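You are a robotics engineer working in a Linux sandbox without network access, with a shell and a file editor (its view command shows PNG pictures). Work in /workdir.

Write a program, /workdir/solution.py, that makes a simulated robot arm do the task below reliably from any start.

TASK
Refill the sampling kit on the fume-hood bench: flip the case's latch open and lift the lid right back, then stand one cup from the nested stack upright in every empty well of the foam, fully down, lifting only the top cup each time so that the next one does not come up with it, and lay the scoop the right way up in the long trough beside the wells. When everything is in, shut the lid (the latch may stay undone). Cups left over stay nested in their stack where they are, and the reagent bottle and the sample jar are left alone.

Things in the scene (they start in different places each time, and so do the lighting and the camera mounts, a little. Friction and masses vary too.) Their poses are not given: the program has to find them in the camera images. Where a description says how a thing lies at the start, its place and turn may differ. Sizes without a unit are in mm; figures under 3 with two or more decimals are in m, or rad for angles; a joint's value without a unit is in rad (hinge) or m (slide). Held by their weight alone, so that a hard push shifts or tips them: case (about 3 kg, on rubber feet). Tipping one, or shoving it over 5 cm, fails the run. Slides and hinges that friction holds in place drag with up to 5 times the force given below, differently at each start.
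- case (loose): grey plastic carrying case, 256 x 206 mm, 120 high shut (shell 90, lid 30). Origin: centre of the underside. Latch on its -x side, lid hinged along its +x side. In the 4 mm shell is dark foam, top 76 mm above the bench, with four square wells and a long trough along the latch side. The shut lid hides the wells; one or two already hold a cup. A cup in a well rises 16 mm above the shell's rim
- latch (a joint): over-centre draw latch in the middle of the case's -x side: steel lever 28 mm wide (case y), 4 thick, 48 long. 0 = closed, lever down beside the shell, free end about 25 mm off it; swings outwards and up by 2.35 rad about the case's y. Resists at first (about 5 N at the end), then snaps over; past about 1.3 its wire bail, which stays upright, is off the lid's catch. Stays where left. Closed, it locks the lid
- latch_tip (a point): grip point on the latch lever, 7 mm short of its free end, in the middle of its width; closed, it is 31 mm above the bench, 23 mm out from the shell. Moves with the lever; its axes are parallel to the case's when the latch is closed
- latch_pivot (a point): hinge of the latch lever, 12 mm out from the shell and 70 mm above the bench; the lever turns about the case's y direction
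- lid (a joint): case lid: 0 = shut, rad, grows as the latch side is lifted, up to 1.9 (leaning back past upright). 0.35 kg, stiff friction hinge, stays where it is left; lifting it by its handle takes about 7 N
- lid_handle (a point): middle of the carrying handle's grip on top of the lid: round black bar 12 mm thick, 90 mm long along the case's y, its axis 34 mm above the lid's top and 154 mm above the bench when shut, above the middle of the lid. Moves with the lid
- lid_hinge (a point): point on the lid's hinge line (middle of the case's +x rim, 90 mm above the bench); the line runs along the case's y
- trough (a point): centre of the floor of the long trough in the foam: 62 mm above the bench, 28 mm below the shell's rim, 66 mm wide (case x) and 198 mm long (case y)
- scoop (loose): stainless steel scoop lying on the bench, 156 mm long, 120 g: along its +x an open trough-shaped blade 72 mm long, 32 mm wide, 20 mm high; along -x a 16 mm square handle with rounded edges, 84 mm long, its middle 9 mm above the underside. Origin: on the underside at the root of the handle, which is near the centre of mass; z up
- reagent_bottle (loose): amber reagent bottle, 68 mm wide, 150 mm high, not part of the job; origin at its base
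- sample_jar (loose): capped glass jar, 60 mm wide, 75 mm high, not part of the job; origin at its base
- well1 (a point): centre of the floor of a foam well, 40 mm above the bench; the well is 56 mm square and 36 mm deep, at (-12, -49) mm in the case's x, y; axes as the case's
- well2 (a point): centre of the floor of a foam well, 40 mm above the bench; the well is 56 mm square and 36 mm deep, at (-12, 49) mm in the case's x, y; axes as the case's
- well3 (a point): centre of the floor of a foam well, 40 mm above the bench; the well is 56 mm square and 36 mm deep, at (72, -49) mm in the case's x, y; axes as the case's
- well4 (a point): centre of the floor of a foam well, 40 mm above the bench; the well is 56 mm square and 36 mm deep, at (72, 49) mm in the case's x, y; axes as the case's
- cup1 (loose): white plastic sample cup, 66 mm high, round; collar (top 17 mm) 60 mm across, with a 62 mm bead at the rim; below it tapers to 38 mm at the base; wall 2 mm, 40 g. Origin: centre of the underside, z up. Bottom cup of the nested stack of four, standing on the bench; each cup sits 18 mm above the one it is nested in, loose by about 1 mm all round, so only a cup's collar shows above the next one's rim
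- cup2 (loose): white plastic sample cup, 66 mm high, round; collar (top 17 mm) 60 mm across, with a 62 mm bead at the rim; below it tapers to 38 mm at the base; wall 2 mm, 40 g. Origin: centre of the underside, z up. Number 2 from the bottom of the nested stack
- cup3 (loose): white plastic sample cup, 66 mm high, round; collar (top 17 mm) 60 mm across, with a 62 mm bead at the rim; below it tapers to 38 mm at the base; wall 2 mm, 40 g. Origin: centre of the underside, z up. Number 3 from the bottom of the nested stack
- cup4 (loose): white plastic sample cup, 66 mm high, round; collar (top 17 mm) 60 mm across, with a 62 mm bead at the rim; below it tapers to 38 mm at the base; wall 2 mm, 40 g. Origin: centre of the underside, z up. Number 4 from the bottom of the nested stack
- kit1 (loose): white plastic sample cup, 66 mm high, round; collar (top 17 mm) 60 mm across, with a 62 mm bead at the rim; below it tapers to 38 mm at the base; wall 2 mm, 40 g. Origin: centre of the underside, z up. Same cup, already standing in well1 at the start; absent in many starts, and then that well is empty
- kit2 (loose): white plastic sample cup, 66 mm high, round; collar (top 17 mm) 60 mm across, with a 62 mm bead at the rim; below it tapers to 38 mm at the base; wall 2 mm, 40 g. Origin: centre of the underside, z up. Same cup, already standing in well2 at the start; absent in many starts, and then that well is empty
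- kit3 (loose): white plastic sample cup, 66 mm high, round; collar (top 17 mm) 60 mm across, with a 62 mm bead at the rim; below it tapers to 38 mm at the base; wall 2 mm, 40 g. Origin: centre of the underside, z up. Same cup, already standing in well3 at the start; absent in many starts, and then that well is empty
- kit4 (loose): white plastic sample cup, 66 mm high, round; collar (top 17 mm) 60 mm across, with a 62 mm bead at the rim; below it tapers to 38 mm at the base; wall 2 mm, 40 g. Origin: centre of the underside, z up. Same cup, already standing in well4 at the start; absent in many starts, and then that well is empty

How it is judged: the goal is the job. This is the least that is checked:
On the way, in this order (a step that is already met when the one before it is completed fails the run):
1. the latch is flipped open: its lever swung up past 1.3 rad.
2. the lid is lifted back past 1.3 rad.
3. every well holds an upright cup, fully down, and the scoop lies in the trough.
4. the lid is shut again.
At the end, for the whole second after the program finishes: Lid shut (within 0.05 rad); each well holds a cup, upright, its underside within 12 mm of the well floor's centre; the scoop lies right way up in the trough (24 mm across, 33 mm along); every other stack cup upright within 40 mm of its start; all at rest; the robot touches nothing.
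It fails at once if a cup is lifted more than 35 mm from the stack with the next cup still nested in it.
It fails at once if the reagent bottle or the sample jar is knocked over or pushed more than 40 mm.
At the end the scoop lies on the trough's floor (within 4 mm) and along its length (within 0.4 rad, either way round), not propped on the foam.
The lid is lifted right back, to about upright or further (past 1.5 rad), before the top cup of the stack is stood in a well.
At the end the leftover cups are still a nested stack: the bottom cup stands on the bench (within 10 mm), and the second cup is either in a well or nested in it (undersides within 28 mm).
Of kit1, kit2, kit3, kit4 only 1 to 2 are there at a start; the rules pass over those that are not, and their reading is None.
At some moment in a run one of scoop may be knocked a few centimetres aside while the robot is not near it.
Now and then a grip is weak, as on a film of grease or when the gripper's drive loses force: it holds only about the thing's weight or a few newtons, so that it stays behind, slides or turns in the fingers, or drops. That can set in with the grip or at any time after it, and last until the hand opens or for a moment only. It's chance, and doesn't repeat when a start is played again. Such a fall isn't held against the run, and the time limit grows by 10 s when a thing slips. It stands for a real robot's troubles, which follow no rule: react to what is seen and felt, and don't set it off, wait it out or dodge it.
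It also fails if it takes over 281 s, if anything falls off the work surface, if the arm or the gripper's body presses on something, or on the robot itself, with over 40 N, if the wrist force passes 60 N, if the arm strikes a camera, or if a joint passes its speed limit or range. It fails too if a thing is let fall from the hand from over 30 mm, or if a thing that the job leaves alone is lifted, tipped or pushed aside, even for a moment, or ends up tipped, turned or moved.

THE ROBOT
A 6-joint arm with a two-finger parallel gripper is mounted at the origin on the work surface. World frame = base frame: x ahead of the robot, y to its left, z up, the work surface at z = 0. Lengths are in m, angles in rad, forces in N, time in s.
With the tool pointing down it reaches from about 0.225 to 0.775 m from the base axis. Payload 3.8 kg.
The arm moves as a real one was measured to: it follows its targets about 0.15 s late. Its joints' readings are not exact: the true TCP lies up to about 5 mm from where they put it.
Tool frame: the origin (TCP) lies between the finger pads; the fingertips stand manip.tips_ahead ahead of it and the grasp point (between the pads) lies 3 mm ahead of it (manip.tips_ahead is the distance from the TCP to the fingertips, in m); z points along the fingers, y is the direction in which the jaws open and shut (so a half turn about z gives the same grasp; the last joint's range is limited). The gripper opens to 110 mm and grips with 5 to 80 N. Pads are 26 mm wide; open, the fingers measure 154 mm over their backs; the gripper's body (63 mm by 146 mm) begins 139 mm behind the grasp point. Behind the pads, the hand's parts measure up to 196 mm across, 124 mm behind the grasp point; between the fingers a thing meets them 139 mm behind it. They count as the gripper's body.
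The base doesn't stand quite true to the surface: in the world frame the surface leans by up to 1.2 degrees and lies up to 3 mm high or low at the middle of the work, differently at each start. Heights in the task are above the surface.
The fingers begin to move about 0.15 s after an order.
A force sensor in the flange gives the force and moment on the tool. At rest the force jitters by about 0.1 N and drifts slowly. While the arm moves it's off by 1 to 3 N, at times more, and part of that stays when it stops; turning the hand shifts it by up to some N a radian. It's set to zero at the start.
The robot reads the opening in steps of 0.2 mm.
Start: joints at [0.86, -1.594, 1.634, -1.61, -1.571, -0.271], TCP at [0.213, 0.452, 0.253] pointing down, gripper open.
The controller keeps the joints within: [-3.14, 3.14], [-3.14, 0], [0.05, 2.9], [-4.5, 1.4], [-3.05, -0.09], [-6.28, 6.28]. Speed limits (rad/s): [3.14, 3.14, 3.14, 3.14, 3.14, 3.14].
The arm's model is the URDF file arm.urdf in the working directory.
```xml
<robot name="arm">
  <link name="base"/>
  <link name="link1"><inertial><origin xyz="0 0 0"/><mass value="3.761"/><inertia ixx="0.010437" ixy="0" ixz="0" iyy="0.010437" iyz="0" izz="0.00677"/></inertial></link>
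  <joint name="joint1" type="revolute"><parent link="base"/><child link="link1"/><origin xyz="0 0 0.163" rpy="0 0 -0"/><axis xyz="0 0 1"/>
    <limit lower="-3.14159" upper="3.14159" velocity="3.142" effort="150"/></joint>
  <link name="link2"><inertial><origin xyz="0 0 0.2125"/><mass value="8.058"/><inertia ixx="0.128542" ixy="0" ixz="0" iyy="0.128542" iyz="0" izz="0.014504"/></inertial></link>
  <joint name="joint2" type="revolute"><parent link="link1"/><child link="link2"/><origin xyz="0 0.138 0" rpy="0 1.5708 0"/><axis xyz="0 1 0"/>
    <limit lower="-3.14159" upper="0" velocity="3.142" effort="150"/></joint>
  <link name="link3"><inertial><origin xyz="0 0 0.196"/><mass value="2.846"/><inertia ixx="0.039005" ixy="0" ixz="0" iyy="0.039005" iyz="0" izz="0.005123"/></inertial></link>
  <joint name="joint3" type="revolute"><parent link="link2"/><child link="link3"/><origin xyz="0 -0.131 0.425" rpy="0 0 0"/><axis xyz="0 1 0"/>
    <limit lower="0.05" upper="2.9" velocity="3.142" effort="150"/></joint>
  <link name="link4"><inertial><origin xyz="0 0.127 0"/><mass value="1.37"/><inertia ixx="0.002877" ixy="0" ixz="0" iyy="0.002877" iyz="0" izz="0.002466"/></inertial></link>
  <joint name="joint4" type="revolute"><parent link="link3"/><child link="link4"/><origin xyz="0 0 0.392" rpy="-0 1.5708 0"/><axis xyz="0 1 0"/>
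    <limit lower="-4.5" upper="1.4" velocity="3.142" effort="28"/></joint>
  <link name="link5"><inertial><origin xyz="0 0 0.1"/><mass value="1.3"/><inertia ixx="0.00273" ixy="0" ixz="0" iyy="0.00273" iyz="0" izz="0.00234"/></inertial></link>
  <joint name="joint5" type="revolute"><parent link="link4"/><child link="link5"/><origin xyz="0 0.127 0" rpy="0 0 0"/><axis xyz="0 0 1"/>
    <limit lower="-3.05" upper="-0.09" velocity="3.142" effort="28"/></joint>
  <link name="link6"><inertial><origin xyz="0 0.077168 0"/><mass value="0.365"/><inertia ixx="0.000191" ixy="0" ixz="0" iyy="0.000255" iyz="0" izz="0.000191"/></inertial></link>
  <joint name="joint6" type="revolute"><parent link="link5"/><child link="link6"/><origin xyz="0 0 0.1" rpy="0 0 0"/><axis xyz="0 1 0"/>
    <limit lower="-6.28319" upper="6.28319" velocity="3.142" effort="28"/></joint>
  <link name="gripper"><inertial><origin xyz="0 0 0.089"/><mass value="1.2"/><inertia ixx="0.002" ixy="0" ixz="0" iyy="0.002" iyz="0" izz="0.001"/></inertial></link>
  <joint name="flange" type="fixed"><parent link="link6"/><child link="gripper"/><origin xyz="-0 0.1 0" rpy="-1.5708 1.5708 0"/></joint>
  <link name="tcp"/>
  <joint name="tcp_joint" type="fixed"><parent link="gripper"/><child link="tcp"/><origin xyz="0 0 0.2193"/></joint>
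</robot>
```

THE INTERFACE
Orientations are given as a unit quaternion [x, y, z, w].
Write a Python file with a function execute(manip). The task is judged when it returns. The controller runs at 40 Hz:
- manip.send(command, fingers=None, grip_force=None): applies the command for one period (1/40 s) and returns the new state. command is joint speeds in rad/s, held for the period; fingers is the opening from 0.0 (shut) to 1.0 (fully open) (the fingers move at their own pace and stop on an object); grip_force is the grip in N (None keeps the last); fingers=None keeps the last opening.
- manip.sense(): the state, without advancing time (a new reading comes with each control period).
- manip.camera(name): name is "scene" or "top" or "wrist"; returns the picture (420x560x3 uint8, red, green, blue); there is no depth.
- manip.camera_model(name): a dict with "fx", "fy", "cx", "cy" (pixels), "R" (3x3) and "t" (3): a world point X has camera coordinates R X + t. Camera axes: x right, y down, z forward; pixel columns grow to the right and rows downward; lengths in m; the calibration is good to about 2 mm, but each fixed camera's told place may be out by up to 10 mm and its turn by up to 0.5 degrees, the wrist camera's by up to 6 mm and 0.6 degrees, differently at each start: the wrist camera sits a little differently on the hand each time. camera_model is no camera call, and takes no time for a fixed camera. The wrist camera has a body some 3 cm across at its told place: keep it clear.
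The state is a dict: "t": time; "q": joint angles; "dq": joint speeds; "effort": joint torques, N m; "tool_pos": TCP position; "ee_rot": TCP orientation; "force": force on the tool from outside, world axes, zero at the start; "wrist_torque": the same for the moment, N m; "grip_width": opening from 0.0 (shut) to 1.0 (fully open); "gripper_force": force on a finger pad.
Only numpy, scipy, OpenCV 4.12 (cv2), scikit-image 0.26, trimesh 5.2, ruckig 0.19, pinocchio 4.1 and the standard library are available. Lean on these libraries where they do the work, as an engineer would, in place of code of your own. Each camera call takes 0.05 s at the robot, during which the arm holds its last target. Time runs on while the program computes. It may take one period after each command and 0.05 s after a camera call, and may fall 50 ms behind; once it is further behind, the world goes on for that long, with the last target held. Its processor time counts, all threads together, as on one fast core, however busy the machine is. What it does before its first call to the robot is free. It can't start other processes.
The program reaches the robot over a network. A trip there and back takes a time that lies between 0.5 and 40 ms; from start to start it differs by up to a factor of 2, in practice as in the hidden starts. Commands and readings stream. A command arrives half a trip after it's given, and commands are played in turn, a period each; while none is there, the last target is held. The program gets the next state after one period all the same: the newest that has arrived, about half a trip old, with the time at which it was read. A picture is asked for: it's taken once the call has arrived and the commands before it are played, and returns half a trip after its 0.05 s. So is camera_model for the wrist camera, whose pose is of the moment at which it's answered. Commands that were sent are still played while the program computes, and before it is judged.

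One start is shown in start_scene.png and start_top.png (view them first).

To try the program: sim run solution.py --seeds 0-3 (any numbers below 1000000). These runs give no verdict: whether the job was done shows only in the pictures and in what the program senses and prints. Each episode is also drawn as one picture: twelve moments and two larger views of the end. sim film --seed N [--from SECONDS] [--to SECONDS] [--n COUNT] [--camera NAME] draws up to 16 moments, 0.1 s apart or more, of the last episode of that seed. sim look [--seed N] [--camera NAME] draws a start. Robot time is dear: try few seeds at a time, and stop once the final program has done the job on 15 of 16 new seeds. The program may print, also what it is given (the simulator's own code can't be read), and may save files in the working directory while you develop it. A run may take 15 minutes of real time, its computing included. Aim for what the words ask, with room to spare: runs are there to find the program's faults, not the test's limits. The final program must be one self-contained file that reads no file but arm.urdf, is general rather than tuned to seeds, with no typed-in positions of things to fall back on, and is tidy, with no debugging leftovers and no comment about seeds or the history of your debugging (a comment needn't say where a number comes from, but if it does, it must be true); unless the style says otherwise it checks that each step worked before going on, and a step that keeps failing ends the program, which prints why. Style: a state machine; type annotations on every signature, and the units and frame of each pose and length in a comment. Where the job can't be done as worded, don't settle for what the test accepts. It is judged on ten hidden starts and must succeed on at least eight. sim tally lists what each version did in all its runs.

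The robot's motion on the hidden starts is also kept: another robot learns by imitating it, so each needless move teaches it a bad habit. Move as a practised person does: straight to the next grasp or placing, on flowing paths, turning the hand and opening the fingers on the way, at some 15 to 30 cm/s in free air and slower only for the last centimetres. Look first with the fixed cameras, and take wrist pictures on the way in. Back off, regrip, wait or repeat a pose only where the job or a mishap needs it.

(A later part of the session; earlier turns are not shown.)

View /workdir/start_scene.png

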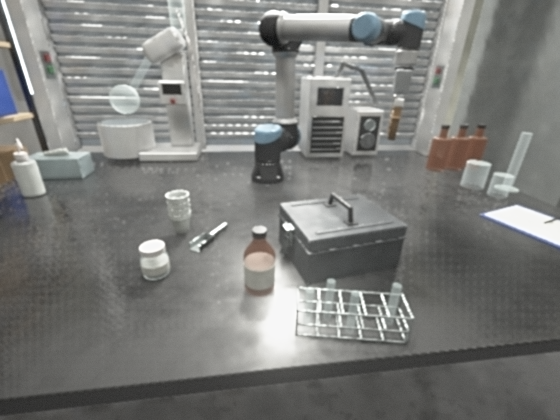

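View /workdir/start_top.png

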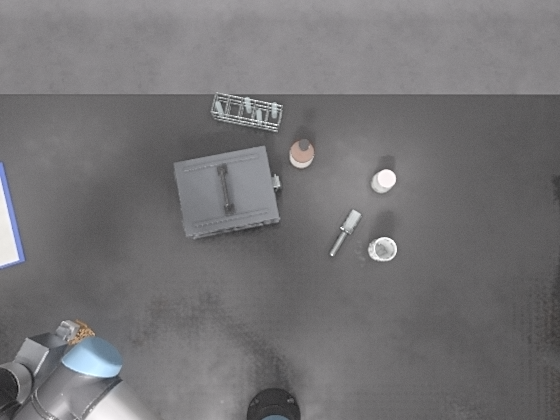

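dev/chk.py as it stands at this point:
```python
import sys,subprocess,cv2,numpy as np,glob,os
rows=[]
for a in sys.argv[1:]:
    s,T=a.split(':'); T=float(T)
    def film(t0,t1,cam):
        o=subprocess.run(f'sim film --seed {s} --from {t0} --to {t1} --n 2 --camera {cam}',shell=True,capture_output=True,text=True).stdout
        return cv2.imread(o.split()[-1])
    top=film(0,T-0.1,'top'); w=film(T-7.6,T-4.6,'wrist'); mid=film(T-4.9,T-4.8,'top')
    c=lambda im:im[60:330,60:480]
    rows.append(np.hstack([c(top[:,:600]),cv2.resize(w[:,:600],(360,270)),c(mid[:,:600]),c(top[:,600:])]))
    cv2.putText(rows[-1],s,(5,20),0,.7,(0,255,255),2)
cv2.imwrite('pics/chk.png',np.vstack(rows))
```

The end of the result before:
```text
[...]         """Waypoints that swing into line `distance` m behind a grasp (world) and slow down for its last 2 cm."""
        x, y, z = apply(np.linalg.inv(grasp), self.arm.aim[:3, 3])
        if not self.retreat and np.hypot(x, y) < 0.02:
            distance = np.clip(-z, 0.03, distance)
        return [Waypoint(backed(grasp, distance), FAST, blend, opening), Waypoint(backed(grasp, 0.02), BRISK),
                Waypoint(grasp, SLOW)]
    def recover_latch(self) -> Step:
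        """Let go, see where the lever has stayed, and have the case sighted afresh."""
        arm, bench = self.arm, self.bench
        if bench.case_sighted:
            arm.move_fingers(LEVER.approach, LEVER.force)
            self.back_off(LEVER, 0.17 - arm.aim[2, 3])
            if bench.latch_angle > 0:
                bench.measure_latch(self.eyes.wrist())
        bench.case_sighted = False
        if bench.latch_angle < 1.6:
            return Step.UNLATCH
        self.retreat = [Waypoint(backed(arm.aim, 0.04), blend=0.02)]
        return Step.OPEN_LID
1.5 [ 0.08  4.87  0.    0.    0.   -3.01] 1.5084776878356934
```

```bash
cd /workdir; echo '{"i_18472":[["unlatch",1,0.8,0.3,10]],"i_11411":[["unlatch",1,0.65,0.3,10]]}' > dev/faults.json; sim run dev/inj.py --seeds 230,3 | tee /tmp/o.txt | grep -v "drawn\|printed"; python3 dev/chk.py $(grep -oP '^seed \K\d+: ran \([\d.]+' /tmp/o.txt | sed 's/ ran (//')
```

View /workdir/pics/chk.png

```text
seed 230: ran (60.06 s, 0.7 s of it while the program computed)
  peaks (forces smoothed over 0.04 s; joint_speed as a share of its limit): {'wrist_N': 25.98, 'joint_speed': 0.38}
    i_18472
    INJECT ['unlatch', 1, 0.8, 0.3, 10] 4.9167 [0.639 0.011 0.044]
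    UNLATCH: the latch slipped
    PLACE_CUP: the grip on the cup faded
    The kit is refilled and its lid is shut.
seed 3: ran (51.05 s, 1.11 s of it while the program computed)
  peaks (forces smoothed over 0.04 s; joint_speed as a share of its limit): {'wrist_N': 22.88, 'joint_speed': 0.4}
    i_11411
    INJECT ['unlatch', 1, 0.65, 0.3, 10] 4.625 [0.574 0.017 0.047]
    UNLATCH: the latch slipped
    UNLATCH: the fingers closed to 2 mm on the latch
    The kit is refilled and its lid is shut.
2 run
```

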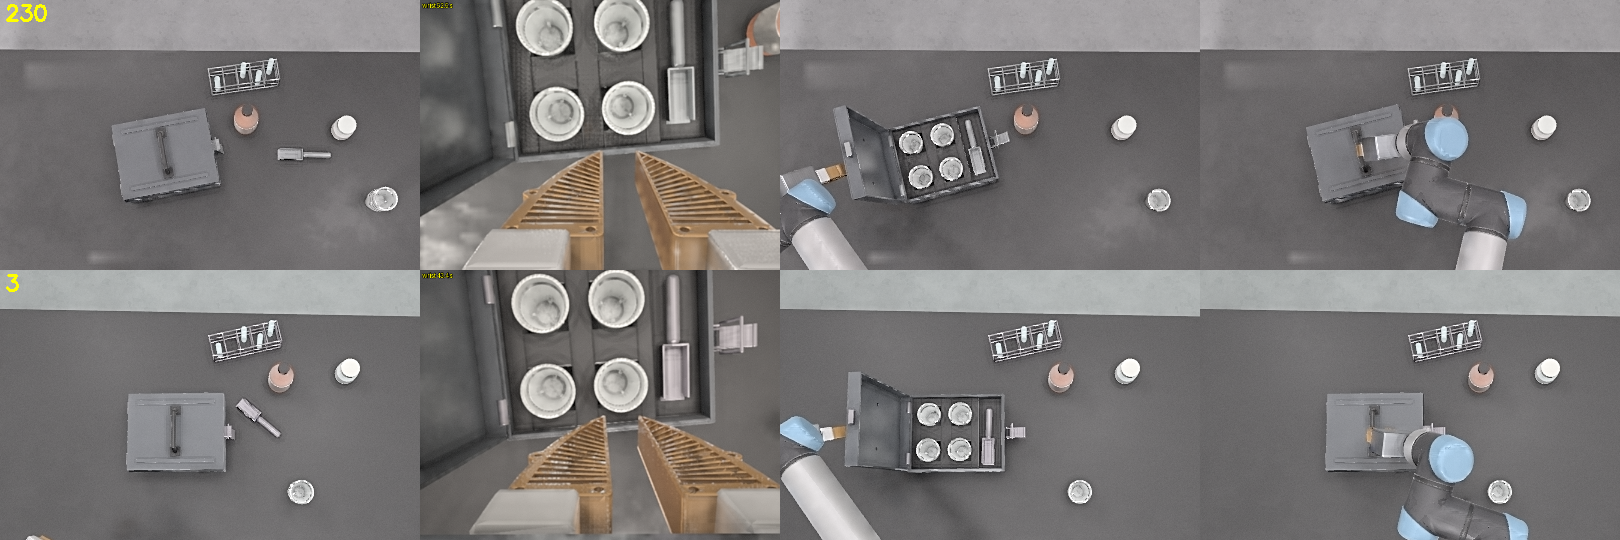

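```bash
cd /workdir; sed -n '/^class Step/,/# ---- the cups/p' solution.py; awk 'length>120' solution.py; grep -n -i "seed\|debug\|DBG" solution.py; python3 - <<'E'
import ast,re,collections
src=open('/workdir/solution.py').read(); t=ast.parse(src)
words=collections.Counter(re.findall(r'\w+',src))
for n in ast.walk(t):
    if isinstance(n,(ast.FunctionDef,ast.ClassDef)) and words[n.name]<2: print('unused',n.name)
    if isinstance(n,ast.FunctionDef):
        if n.returns is None or any(a.annotation is None and a.arg!='self' for a in n.args.args): print('annot',n.name)
        st={x.id for x in ast.walk(n) if isinstance(x,ast.Name) and isinstance(x.ctx,ast.Store)}|{a.arg for a in n.args.args}
        ld={x.id for x in ast.walk(n) if isinstance(x,ast.Name) and isinstance(x.ctx,ast.Load)}
        if st-ld-{'_','self'}: print('unused local',n.name,st-ld)
    if isinstance(n,ast.Name) and isinstance(n.ctx,ast.Store) and n.id.isupper() and words[n.id]<2: print('const',n.id)
print(re.findall(r'\n{4,}',src), len(src.splitlines()))
E
```

```text
class StepFailed(Exception):
    """One try at a step went wrong; the message says how."""


# ---------------------------------------------------------------- geometry

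def shift(x: float = 0.0, y: float = 0.0, z: float = 0.0) -> Frame:
    """A pure translation (m)."""
    frame = np.eye(4)
    frame[:3, 3] = x, y, z
    return frame


def turn(x: float = 0.0, y: float = 0.0, z: float = 0.0) -> Frame:
    """A pure rotation, given as a rotation vector (rad)."""
    frame = np.eye(4)
    frame[:3, :3] = pin.exp3(np.array([x, y, z], float))
    return frame


def apply(frame: Frame, points: Array) -> Array:
    """Points (..., 3) given in `frame`, expressed in that frame's parent (m)."""
    return np.asarray(points) @ frame[:3, :3].T + frame[:3, 3]


def heading(frame: Frame) -> float:
    """Direction of the frame's x axis about the world's z (rad)."""
    return float(np.arctan2(frame[1, 0], frame[0, 0]))


def wrap(angle: float) -> float:
    """The same angle within +-pi (rad)."""
    return (angle + np.pi) % (2 * np.pi) - np.pi


def raised(frame: Frame, height: float) -> Frame:
    """The frame moved straight up or down to this world height (m)."""
    return shift(z=height - frame[2, 3]) @ frame


def backed(tool: Frame, distance: float) -> Frame:
    """The tool frame drawn back along its fingers (m)."""
    return tool @ shift(z=-distance)


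def lever_frame(angle: float) -> Frame:
    """Carries points of the closed lever to where they are at this latch angle (rad); case frame."""
    return shift(*LATCH_PIVOT) @ turn(y=angle) @ shift(*-LATCH_PIVOT)


def lid_frame(angle: float) -> Frame:
    """Carries points of the shut lid to where they are at this lid angle (rad); case frame."""
    return shift(*HINGE) @ turn(y=angle) @ shift(*-HINGE)


def swing_angle(point: Array, pivot: Array, rest: Array) -> float:
    """How far (rad, 0 or more) a point has swung about the case's y from its rest place; all in m, case frame."""
    now, then = point - pivot, rest - pivot
    return max(float(np.arctan2(np.cross(then, now)[1], then[::2] @ now[::2])), 0.0)


DOWN = turn(x=np.pi)  # the tool pointing down, its x axis along the parent's x


def to_vector(frame: Frame, near_yaw: float) -> Array:
    """A tool frame as [x, y, z (m), lean x, lean y, yaw (rad)], world; the yaw is the one nearest near_yaw."""
    back = -frame[:3, 2]
    lean = np.array([-back[1], back[0], 0.0])
    lean *= np.arctan2(np.linalg.norm(lean), back[2]) / max(np.linalg.norm(lean), 1e-9)
    yaw = heading(turn(*-lean) @ frame)
    return np.r_[frame[:3, 3], lean[:2], near_yaw + wrap(yaw - near_yaw)]


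def to_frame(vector: Array) -> Frame:
    """The inverse of to_vector."""
    return shift(*vector[:3]) @ turn(*vector[3:5]) @ turn(z=vector[5]) @ DOWN


# ---------------------------------------------------------------- the arm

@dataclass
class Waypoint:
    """A place on the hand's path, and how to get there."""
    frame: Frame  # tool frame, world
    speed: float = FAST  # m/s on the way to it
    blend: float = 0.0  # m before and after it over which the corner is rounded
    opening: float | None = None  # m between the fingers, ordered on setting out for it


@dataclass
class Knot:
    """A point of the path with its corners rounded."""
    vector: Array  # tool pose, as from to_vector
    speed: float  # m/s
    opening: float | None  # m


class Arm:
    """Streams smooth Cartesian motion: a lead point runs along the path and the target is its moving average."""

    WINDOWS = (9, 6)  # periods, of the two moving averages
    GIVE_RATE = 0.0007  # m/s per N, when giving way
    GIVE_DEADBAND = 3.0  # N

    def __init__(self, manip: Any) -> None:
        self.manip = manip
        self.model = pin.buildModelFromUrdf("arm.urdf")
        self.data = self.model.createData()
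        self.tcp = self.model.getFrameId("tcp")
        self.kernel = np.convolve(*[np.ones(n) / n for n in self.WINDOWS])
        self.state = manip.sense()
        self.target = np.array(self.state["q"])  # rad, the joint targets that the controller holds
        self.lead = to_vector(self.forward(self.target), 0.0)
        self.trail = np.tile(self.lead, (len(self.kernel), 1))  # the lead's latest poses, oldest first
        self.path: deque[Knot] = deque()
        self.opening = FULL_OPENING  # m, as ordered
        self.grip_force = 20.0  # N, as ordered
        self.forces = deque([np.zeros(3)], maxlen=3)  # N, world: the latest readings
        self.force_zero = np.zeros(3)  # N, world
        self.force_limit = FREE_AIR_FORCE  # N
        self.pace = 1.0  # the share of the planned speed at which the path is run
        self.giving = False  # whether the path gives way to forces across it

    def forward(self, q: Array) -> Frame:
        """Tool frame (world) at joint angles q (rad)."""
        pin.framesForwardKinematics(self.model, self.data, q)
        return self.data.oMf[self.tcp].homogeneous.copy()

    def inverse(self, frame: Frame) -> Array | None:
        """Joint angles (rad) near the present ones for a tool frame (world); None if it is out of reach or range."""
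        q = self.target
        for _ in range(60):
            now = self.forward(q)
            error = np.r_[frame[:3, 3] - now[:3, 3], pin.log3(frame[:3, :3] @ now[:3, :3].T)]
            if np.linalg.norm(error) < 2e-5:
                return q if np.all((q > JOINT_LOW + 0.05) & (q < JOINT_HIGH - 0.05)) else None
            jac = pin.computeFrameJacobian(self.model, self.data, q, self.tcp, pin.LOCAL_WORLD_ALIGNED)
            change = jac.T @ np.linalg.solve(jac @ jac.T + 1e-5 * np.eye(6), error)
            q = q + change * min(1.0, 0.4 / np.abs(change).max())
        return None

    def at_ease(self, frame: Frame, elbow: float = 0.35) -> bool:
        """Whether a tool frame (world) leaves the elbow bent by `elbow` rad and the gripper clear of the wrist."""
        q = self.inverse(frame)
        return q is not None and q[2] > elbow and -2.42 < q[4] < -0.5

    def link_origins(self) -> Array:
        """The shoulder, elbow and wrist joints and the TCP (m, world), as last read."""
        tcp = self.frame[:3, 3]
        return np.array([*(self.data.oMi[i].translation for i in range(1, 7)), tcp])

    @property
    def frame(self) -> Frame:
        """The tool frame as last read (world)."""
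        return self.forward(np.array(self.state["q"]))

    @property
    def aim(self) -> Frame:
        """The tool frame of the lead point (world): where the hand stops if the path ends here."""
        return to_frame(self.lead)

    @property
    def width(self) -> float:
        """The gap between the fingers as last read (m)."""
        return self.state["grip_width"] * FULL_OPENING

    @property
    def force(self) -> Array:
        """The force on the tool, averaged over the latest readings, since the last tare (N, world)."""
        return np.mean(self.forces, axis=0) - self.force_zero

    def tare(self) -> None:
        """Take the present force reading as zero."""
        self.force_zero = np.mean(self.forces, axis=0)

    def distance_to(self, frame: Frame) -> float:
        """How far the TCP is from the origin of a world frame (m)."""
        return float(np.linalg.norm(self.frame[:3, 3] - frame[:3, 3]))

    def plan(self, waypoints: Sequence[Waypoint]) -> None:
        """Replace the rest of the path; the motion under way flows into the new one."""
        vectors = [self.lead]
        for waypoint in waypoints:
            vectors.append(to_vector(waypoint.frame, vectors[-1][5]))
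        self.path.clear()
        for i, waypoint in enumerate(waypoints):
            corner = vectors[i + 1]
            if waypoint.blend <= 0 or i + 1 == len(waypoints):
                self.path.append(Knot(corner, waypoint.speed, waypoint.opening))
                continue
            ends = []
            for other in (vectors[i], vectors[i + 2]):
                length = max(np.linalg.norm((other - corner)[:3]), 1e-6)
                ends.append(corner + (other - corner) * min(0.5, waypoint.blend / length))
            for s in np.linspace(0, 1, 9):
                vector = (1 - s) ** 2 * ends[0] + 2 * s * (1 - s) * corner + s ** 2 * ends[1]
                speed = (1 - s) * waypoint.speed + s * waypoints[i + 1].speed
                self.path.append(Knot(vector, speed, waypoint.opening))

    def correct(self, change: Frame) -> None:
        """Move the rest of the path by a small rigid change (world), as when its goal has been seen better."""
        if not self.path:
            self.path.append(Knot(self.lead, SLOW, None))
        for knot in self.path:
            knot.vector = to_vector(change @ to_frame(knot.vector), knot.vector[5])

    def advance_lead(self) -> None:
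        """Move the lead point one period along the path."""
        time_left = PERIOD * self.pace
        while self.path and time_left > 0:
            knot = self.path[0]
            if knot.opening is not None:
                self.opening = knot.opening
            gap = knot.vector - self.lead
            needed = max(np.linalg.norm(gap[:3]) / knot.speed, np.linalg.norm(gap[3:]) / TURN_RATE)
            if needed > time_left:
                self.lead = self.lead + gap * time_left / needed
            else:
                self.lead = self.path.popleft().vector
            time_left -= needed
        self.trail = np.vstack([self.trail[1:], self.lead])

    def give_way(self) -> None:
        """Shift the whole path with the force across it, so that the hand follows a hinge's true arc."""
        heading_now = (self.trail[3] - self.trail[0])[:3]
        heading_now /= np.linalg.norm(heading_now) + 1e-6
        across = self.force - heading_now * (heading_now @ self.force)
        size = max(np.linalg.norm(across), self.GIVE_DEADBAND)
        move = np.r_[across * (1 - self.GIVE_DEADBAND / size) * self.GIVE_RATE * PERIOD, 0, 0, 0]
        self.lead, self.trail = self.lead + move, self.trail + move
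        for knot in self.path:
            knot.vector = knot.vector + move

    def step(self) -> None:
        """Run one control period."""
        self.advance_lead()
        if self.giving:
            self.give_way()
        q = self.inverse(to_frame(self.kernel @ self.trail))
        if q is None:
            raise JobFailed("the path leaves the arm's reach")
        speeds = (q - self.target) / PERIOD
        speeds *= min(1.0, MAX_JOINT_SPEED / max(np.abs(speeds).max(), 1e-9))
        self.target = self.target + speeds * PERIOD
        self.state = self.manip.send(speeds, self.opening / FULL_OPENING, self.grip_force)
        self.forces.append(np.array(self.state["force"]))
        if np.linalg.norm(self.force) > self.force_limit:
            raise StepFailed(f"the hand met a force of over {self.force_limit:.0f} N")

    def run(self, until: Callable[[], bool] = lambda: False, within: float = 0.003) -> bool:
        """Follow the path until `until` holds (True) or the TCP is `within` m of the path's end (False)."""
        settling = 0
        while not until():
            if not self.path:
                settling += 1
                if self.distance_to(self.aim) < within or settling > 32:
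                    return False
            self.step()
        return True

    def wait(self, seconds: float) -> None:
        """Carry on for a time."""
        for _ in range(round(seconds / PERIOD)):
            self.step()

    def halt(self, touching: bool = False) -> None:
        """Drop the path and stop: at the present target, or, when touching something, where the hand is."""
        self.path.clear()
        self.lead = to_vector(self.frame, self.lead[5]) if touching else self.kernel @ self.trail
        self.trail[:] = self.lead

    def move_fingers(self, opening: float, force: float) -> None:
        """Order an opening (m) with a grip force (N), and wait until the fingers are there or have stalled."""
        self.opening, self.grip_force = opening, force
        self.wait(0.175)
        widths: deque[float] = deque(maxlen=3)
        for _ in range(80):
            self.step()
            widths.append(self.width)
            if abs(self.width - opening) < 0.002 or (len(widths) == 3 and np.ptp(widths) < 0.0005):
                break


# ---------------------------------------------------------------- pictures

@dataclass
class View:
    """A picture and the camera that took it."""
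    image: Array  # RGB
    intrinsics: Array  # 3x3, pixels
    camera: Frame  # camera frame (x right, y down, z forward), world
    hidden: Array = field(init=False)  # 1 at the pixels that are to be ignored

    def __post_init__(self) -> None:
        self.hidden = np.zeros(self.image.shape[:2], np.uint8)

    def project(self, points: Array) -> Array:
        """Pixels (..., 2) of world points (..., 3; m)."""
        rays = (points - self.camera[:3, 3]) @ self.camera[:3, :3] @ self.intrinsics.T
        return rays[..., :2] / np.maximum(rays[..., 2:], 1e-3)

    def point_at(self, pixel: Array, height: float) -> Array:
        """The world point (m) at this height that a pixel sees."""
        ray = self.camera[:3, :3] @ np.linalg.solve(self.intrinsics, [*pixel, 1])
        return self.camera[:3, 3] + ray * (height - self.camera[2, 3]) / ray[2]

    def scale_at(self, height: float) -> float:
        """Pixels per m on a level plane at this world height (m), for a camera that looks down."""
        return self.intrinsics[0, 0] / (self.camera[2, 3] - height)

    def hide(self, points: Array) -> None:
        """Mark the convex hull of these world points (m) as hidden."""
        cv2.fillConvexPoly(self.hidden, cv2.convexHull(self.project(points).astype(np.int32)), 1)

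    def bare(self) -> View:
        """The same view with nothing hidden."""
        return View(self.image, self.intrinsics, self.camera)

    def log_grey(self, blur: float = 0.8) -> Array:
        """Smoothed log brightness, in which a contrast does not depend on the lighting."""
        grey = cv2.cvtColor(self.image, cv2.COLOR_RGB2GRAY).astype(np.float32)
        return self.masked(np.log(cv2.GaussianBlur(grey, (0, 0), blur) + 10))

    def light(self) -> Array:
        """Linear light relative to the picture's median, in which a white thing's edge is not displaced by blur."""
        grey = cv2.cvtColor(self.image, cv2.COLOR_RGB2GRAY).astype(np.float32)
        return self.masked(cv2.GaussianBlur(cv2.pow(grey / float(np.median(grey[::8, ::8])), 2.2), (0, 0), 0.8))

    def masked(self, channel: Array) -> Array:
        """The channel with NaN where the picture is hidden."""
        channel[self.hidden > 0] = np.nan
        return channel

    def redness(self) -> Array:
        """Red minus blue, high on the orange fingers and the amber bottle."""
        return self.masked(cv2.GaussianBlur(self.image[..., 0].astype(np.float32) - self.image[..., 2], (0, 0), 0.8))

    def rectify(self, channel: Array, plane: Frame, pitch: float, half: int) -> Array:
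        """Resample a channel on the x-y plane of a frame: `pitch` m a cell, `half` cells each way from its origin."""
< truncated lines 340-1276 >
...try:
                step, failed = (recover if failed else attempt)(), False
            except StepFailed as failure:
                print(f"{step.name}: {failure}")
                self.stop()
                failed = True
                failures[step] += 1
                if failures[step] >= MAX_TRIES:
                    raise JobFailed(f"{step.name} failed {MAX_TRIES} times, the last because {failure}") from failure

    # ---- moves that the steps share

    def stop(self) -> None:
        """Stop after a failure, and take the load off whatever the hand has met."""
        arm = self.arm
        arm.halt(touching=np.linalg.norm(arm.force) > 8)
        arm.giving, arm.pace, arm.force_limit, self.retreat = False, 1.0, np.inf, []
        arm.wait(0.2)
        arm.force_limit = FREE_AIR_FORCE + max(np.linalg.norm(arm.force), 6.0)

    def set_out(self, waypoints: Sequence[Waypoint]) -> None:
        """Start along the pending retreat and on through these waypoints."""
        self.arm.plan([*self.retreat, *waypoints])
        self.arm.tare()
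        self.arm.giving, self.arm.force_limit, self.retreat = False, FREE_AIR_FORCE, []

    def holds(self, pinch: Pinch) -> bool:
        """Whether the gap between the fingers fits this thing."""
        return pinch.gaps[0] < self.arm.width < pinch.gaps[1]

    def fading(self, pinch: Pinch) -> bool:
        """Whether the pads press with much less than the force ordered."""
        return self.arm.state["gripper_force"] < 0.5 * pinch.force

    def follow(self, until: Callable[[], bool], load: Pinch | None = None, within: float = 0.003) -> bool:
        """Arm.run, failing if the load leaves the fingers."""
        stopped = self.arm.run(lambda: (load is not None and not self.holds(load)) or until(), within)
        if load is not None and not self.holds(load):
            raise StepFailed(f"{load.name} slipped")
        return stopped

    def run_in(self, grasp: Frame, distance: float, blend: float, opening: float) -> list[Waypoint]:
        """Waypoints that swing into line `distance` m behind a grasp (world) and slow down for its last 2 cm."""
        x, y, z = apply(np.linalg.inv(grasp), self.arm.aim[:3, 3])
        if not self.retreat and np.hypot(x, y) < 0.02:
            distance = np.clip(-z, 0.03, distance)
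        return [Waypoint(backed(grasp, distance), FAST, blend, opening), Waypoint(backed(grasp, 0.02), BRISK),
                Waypoint(grasp, SLOW)]

    def sight(self, ready: Callable[[Frame], bool], locate: Callable[[View], Frame | None], what: str,
              load: Pinch | None = None) -> Frame:
        """Take a wrist picture on the way, as soon as `ready` holds for the tool frame (world), and steer by it.

        The hand eases off for it if pictures are blurred. locate is one of Bench's sight_* methods; its
        change (world) is returned.
        """
        arm = self.arm
        self.follow(lambda: ready(arm.aim) or not arm.path, load)
        arm.pace = float(np.interp(self.bench.sharpness or 1.0, [0.45, 0.65], [0.2, 1.0]))
        self.follow(lambda: ready(arm.frame), load)
        arm.pace = 1.0
        change = locate(self.eyes.wrist())
        if change is None:
            rest = list(arm.path)
            arm.halt()
            arm.wait(0.3)
            change = locate(self.eyes.wrist())
            if change is None:
                raise StepFailed(f"{what} does not show in the wrist picture")
            arm.path.extend(rest)
        arm.correct(change)
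        return change

    def arrive(self, goal: Frame, limit: float, slack: float, load: Pinch | None = None) -> None:
        """Finish the path to goal (world). A touch of `limit` N ends it: well enough within `slack` m of the goal."""
        arm = self.arm
        self.follow(lambda: arm.distance_to(goal) < 0.06, load)
        arm.tare()
        arm.force_limit = WORKING_FORCE
        if self.follow(lambda: np.linalg.norm(arm.force) > limit, load, within=0.0035):
            if arm.distance_to(goal) > slack:
                raise StepFailed(f"something is in the way, {arm.distance_to(goal) * 1000:.0f} mm short")
            arm.halt(touching=True)

    def feel_way_to(self, goal: Frame) -> None:
        """Creep to a nearby tool frame (world), or until a touch is felt."""
        arm = self.arm
        arm.tare()
        arm.plan([Waypoint(goal, CREEP)])
        if arm.run(lambda: np.linalg.norm(arm.force) > 6, within=0.001):
            arm.halt(touching=True)

    def grip(self, pinch: Pinch) -> None:
        """Close the fingers and check that they meet the thing."""
        self.arm.move_fingers(0.0, pinch.force)
        if not self.holds(pinch):
            raise StepFailed(f"the fingers closed to {self.arm.width * 1000:.0f} mm on {pinch.name}")

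    def let_go(self, pinch: Pinch) -> None:
        """Open the fingers just enough."""
        self.arm.move_fingers(pinch.release, pinch.force)

    def back_off(self, pinch: Pinch, distance: float) -> None:
        """After a mishap, open the fingers and draw the hand back (m) for a fresh look."""
        if self.arm.width < pinch.release:
            self.let_go(pinch)
        self.arm.plan([Waypoint(backed(self.arm.aim, distance), BRISK)])
        self.arm.run(within=0.002)

    def carry(self, pinch: Pinch, goal: Frame, height: float, straight: float, way_up: Array) -> None:
        """Lift the load and set out to put it down at goal (tool frame, world), cruising at this height (m).

        The first `straight` m are along the unit vector way_up (world). A grip that is felt to fade ends the lift.
        """
        arm, start = self.arm, self.arm.aim
        rise = max(height - start[2, 3], 0.0) / way_up[2]
        self.set_out([Waypoint(shift(*min(0.012, rise) * way_up) @ start, SLOW),
                      Waypoint(shift(*rise * way_up) @ start, 0.22, min(0.06, rise - straight)),
                      Waypoint(raised(goal, height), FAST, 0.04), Waypoint(shift(z=0.03) @ goal, BRISK),
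                      Waypoint(shift(z=0.006) @ goal, SLOW), Waypoint(goal, CREEP)])
        self.follow(lambda: self.fading(pinch) or arm.distance_to(self.picked) > 0.02, pinch)
        if arm.distance_to(self.picked) <= 0.02:
            raise StepFailed(f"the grip on {pinch.name} faded")

    def look_down_on(self, place: Array) -> View:
        """Rise, with the fingers wide open, to where the wrist camera sees a place (m, world) and all around it."""
        arm = self.arm
        level = turn(z=heading(self.bench.case)) @ DOWN
        tool = shift(*place[:2], 0.27) @ level @ shift(x=0.05)
        if self.bench.over_case(place):
            tool = self.bench.case @ shift(0.01, 0, 0.29) @ DOWN
        while not arm.at_ease(tool) and abs((reach := np.linalg.norm(tool[:2, 3])) - 0.45) > 0.02:
            tool = shift(*tool[:2, 3] / reach * np.copysign(0.02, 0.45 - reach)) @ tool
        up = raised(arm.aim, max(arm.aim[2, 3], 0.2))
        self.set_out([Waypoint(up, 0.22, 0.04), Waypoint(tool, opening=FULL_OPENING)])
        arm.run(within=0.001)
        arm.move_fingers(FULL_OPENING, 20.0)
        return self.eyes.wrist()

    # ---- the latch

    def unlatch(self) -> Step:
        """Pinch the lever and swing it up."""
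        arm, bench, side = self.arm, self.bench, self.lid_grip.side
        roll = self.choose_latch_roll()
        grasp = bench.case @ lever_grasp(bench.latch_angle, roll)
        overhead = bench.case @ shift(-0.03, 0, 0.27) @ turn(z=side * 1.1) @ DOWN
        self.set_out([Waypoint(overhead, blend=0.08), *self.run_in(grasp, 0.14, 0.05, LEVER.approach)])
        grasp = self.sight(passing(overhead, 0.055), bench.sight_shut_case, "the case") @ grasp
        grasp = self.sight(closing_in(grasp, 0.1), bench.sight_lever, "the latch") @ grasp
        self.arrive(grasp, 8.0, 0.006)
        self.grip(LEVER)
        angles = np.linspace(bench.latch_angle, LATCH_OPEN, 20)[1:]
        arm.plan([Waypoint(bench.case @ lever_grasp(angle, roll), SLOW) for angle in angles])
        arm.giving = True
        pinch = apply(np.linalg.inv(lever_grasp(0, roll)), LEVER_PINCH)  # m, tool frame

        def track() -> bool:
            pinched = apply(np.linalg.inv(bench.case) @ arm.frame, pinch)
            bench.latch_angle = swing_angle(pinched, LATCH_PIVOT, LATCH_TIP)
            return False

        self.follow(track, LEVER, within=0.004)
        self.let_go(LEVER)
        self.retreat = [Waypoint(backed(arm.aim, 0.1), blend=0.05)]
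        return Step.OPEN_LID

    def choose_latch_roll(self) -> float:
        """The least sideways lean (rad) that keeps the hand off the bottle, the jar and the stack at the latch."""
        hand, posts = hand_points(LEVER.approach), self.bench.posts()

        def room_for(roll: float) -> float:
            swing = [self.bench.case @ lever_grasp(angle, roll) for angle in np.linspace(0, LATCH_OPEN, 6)]
            return clearance([*swing, backed(swing[0], 0.04), backed(swing[0], 0.08)], hand, posts)

        roll, room = first_clear((0, -0.15, 0.15, -0.3, 0.3, -0.42, 0.42), room_for, 0.012)
        if room < -0.002:
            raise JobFailed("the latch cannot be reached without pushing a thing that is to be left alone")
        return roll

    def recover_latch(self) -> Step:
        """Let go, see where the lever has stayed, and have the case sighted afresh."""
        arm, bench = self.arm, self.bench
        if bench.case_sighted:
            arm.move_fingers(LEVER.approach, LEVER.force)
            self.back_off(LEVER, 0.17 - arm.aim[2, 3])
            if bench.latch_angle > 0:
                bench.measure_latch(self.eyes.wrist())
        bench.case_sighted = False
        if bench.latch_angle < 1.6:
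            return Step.UNLATCH
        self.retreat = [Waypoint(backed(arm.aim, 0.04), blend=0.02)]
        return Step.OPEN_LID

    # ---- the lid

    def choose_lid_grip(self) -> LidGrip:
        """The widest opening, and then the least lean, that the arm can follow at ease."""
        case = self.bench.case
        side = 1 if np.linalg.inv(case)[1, 3] > 0 else -1
        for widest, elbow in ((1.8, 0.55), (1.72, 0.55), (1.64, 0.45), (1.6, 0.35)):
            for lean in (0.25, 0.35, 0.45, 0.55, 0.62, 0.68):
                grip = LidGrip(widest, lean, side)
                if self.arm.at_ease(case @ backed(grip.grasp(widest), 0.055), elbow):
                    return grip
        raise JobFailed("the opened lid's handle would be out of reach")

    def swing_lid(self, goal: float) -> None:
        """Grip the handle and carry the lid to this angle (rad), giving way to the hinge's true arc.

        A goal below 0 ends when the lid is felt to meet the shell.
        """
        arm, bench = self.arm, self.bench
        self.grip(BAR)
        offset = (arm.aim - bench.case @ self.lid_grip.grasp(bench.lid_angle))[:3, 3]
        waypoints = []
        for share in np.linspace(0, 1, 41)[1:]:
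            angle = bench.lid_angle + share * (goal - bench.lid_angle)
            waypoints.append(Waypoint(shift(*offset * (1 - share)) @ bench.case @ self.lid_grip.grasp(angle),
                                      np.interp(angle, [0.0, 0.25], [0.025, BRISK]) if goal < 0 else BRISK))
        arm.plan(waypoints)
        arm.giving = True
        drag = deque([6.0], maxlen=8)  # N, upward force while the lid is still coming down

        def landed() -> bool:
            bench.lid_angle = swing_angle(apply(np.linalg.inv(bench.case) @ arm.frame, [0, 0, 0.003]), HINGE, HANDLE)
            if bench.lid_angle > 0.12:
                drag.append(arm.force[2])
            return goal < 0 and bench.lid_angle < 0.12 and arm.force[2] > np.mean(drag) + 6

        if self.follow(landed, BAR, within=0.004):
            arm.halt(touching=True)

    def open_lid(self) -> Step:
        """Take the handle and lift the lid right back."""
        arm, bench = self.arm, self.bench
        grasp = bench.case @ self.lid_grip.grasp(bench.lid_angle)
        if self.retreat:  # coming from the latch, whose working may have shifted the case
            self.set_out(self.run_in(grasp, 0.08, 0.04, LEVER.release))
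            grasp = self.sight(closing_in(grasp, 0.09), bench.sight_shut_case, "the lid") @ grasp
        else:
            self.set_out(self.run_in(grasp, 0.05, 0.04, BAR.approach))
        self.arrive(grasp, 10.0, 0.008)
        self.swing_lid(self.lid_grip.widest)
        self.let_go(BAR)
        self.handle_left = backed(arm.aim, -0.002)
        behind, before = self.lid_grip.detour()
        self.retreat = [Waypoint(backed(arm.aim, 0.055), BRISK, 0.025), Waypoint(bench.case @ behind, blend=0.07),
                        Waypoint(bench.case @ before, blend=0.1)]
        return Step.FETCH_CUP

    def shut_lid(self) -> Step:
        """Go round the lid, take the handle, bring the lid down onto the shell and see that it is shut."""
        arm, bench = self.arm, self.bench
        if self.handle_left is None:
            grasp, way_round = bench.case @ self.lid_grip.grasp(bench.lid_angle), []
        else:
            behind, before = self.lid_grip.detour()
            grasp = self.handle_left
            way_round = [Waypoint(bench.case @ before, blend=0.1), Waypoint(bench.case @ behind, blend=0.07)]
        self.set_out([*way_round, *self.run_in(grasp, 0.055, 0.025, BAR.approach)])
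        self.follow(lambda: arm.distance_to(grasp) < 0.07)
        self.handle_left = None
        self.arrive(grasp, 10.0, 0.008)
        if way_round:  # from behind the lid the arm hides nothing on the rest of the bench
            top = self.eyes.top(bench.top_error(bench.stack[:3, 3]))
            bench.stack_stands = fit_rim(top, bench.stack, 0.005, 1e-4, 0.015).matched > 0.3
        self.swing_lid(-0.1)
        self.let_go(BAR)
        self.set_out([Waypoint(backed(arm.aim, 0.07), BRISK, opening=0.034)])
        arm.run()
        if bench.measure_lid(self.eyes.wrist()) and bench.lid_angle > 0.035:
            raise StepFailed(f"the lid is still open by {bench.lid_angle:.2f} rad")
        if not bench.stack_stands:
            raise JobFailed("the lid is shut, but the leftover cups are not seen to stand where they were")
        return Step.DONE

    def recover_lid(self, step: Step) -> Step:
        """Let go of the handle, and see where the lid has stayed; if it was missed, the case is sighted afresh."""
        bench = self.bench
        near = self.arm.distance_to(bench.case @ self.lid_grip.grasp(bench.lid_angle)) < 0.05
        self.back_off(BAR, 0.055 if near else 0.01)
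        if step is Step.OPEN_LID and bench.lid_angle == 0:
            bench.case_sighted = False
            bench.sight_shut_case(self.eyes.wrist())
        else:
            bench.measure_lid(self.eyes.wrist(), np.linspace(-0.02, 0.02, 5))
        return step

    # ---- the cups
unused execute
unused __post_init__
unused __add__
[] 1945
```

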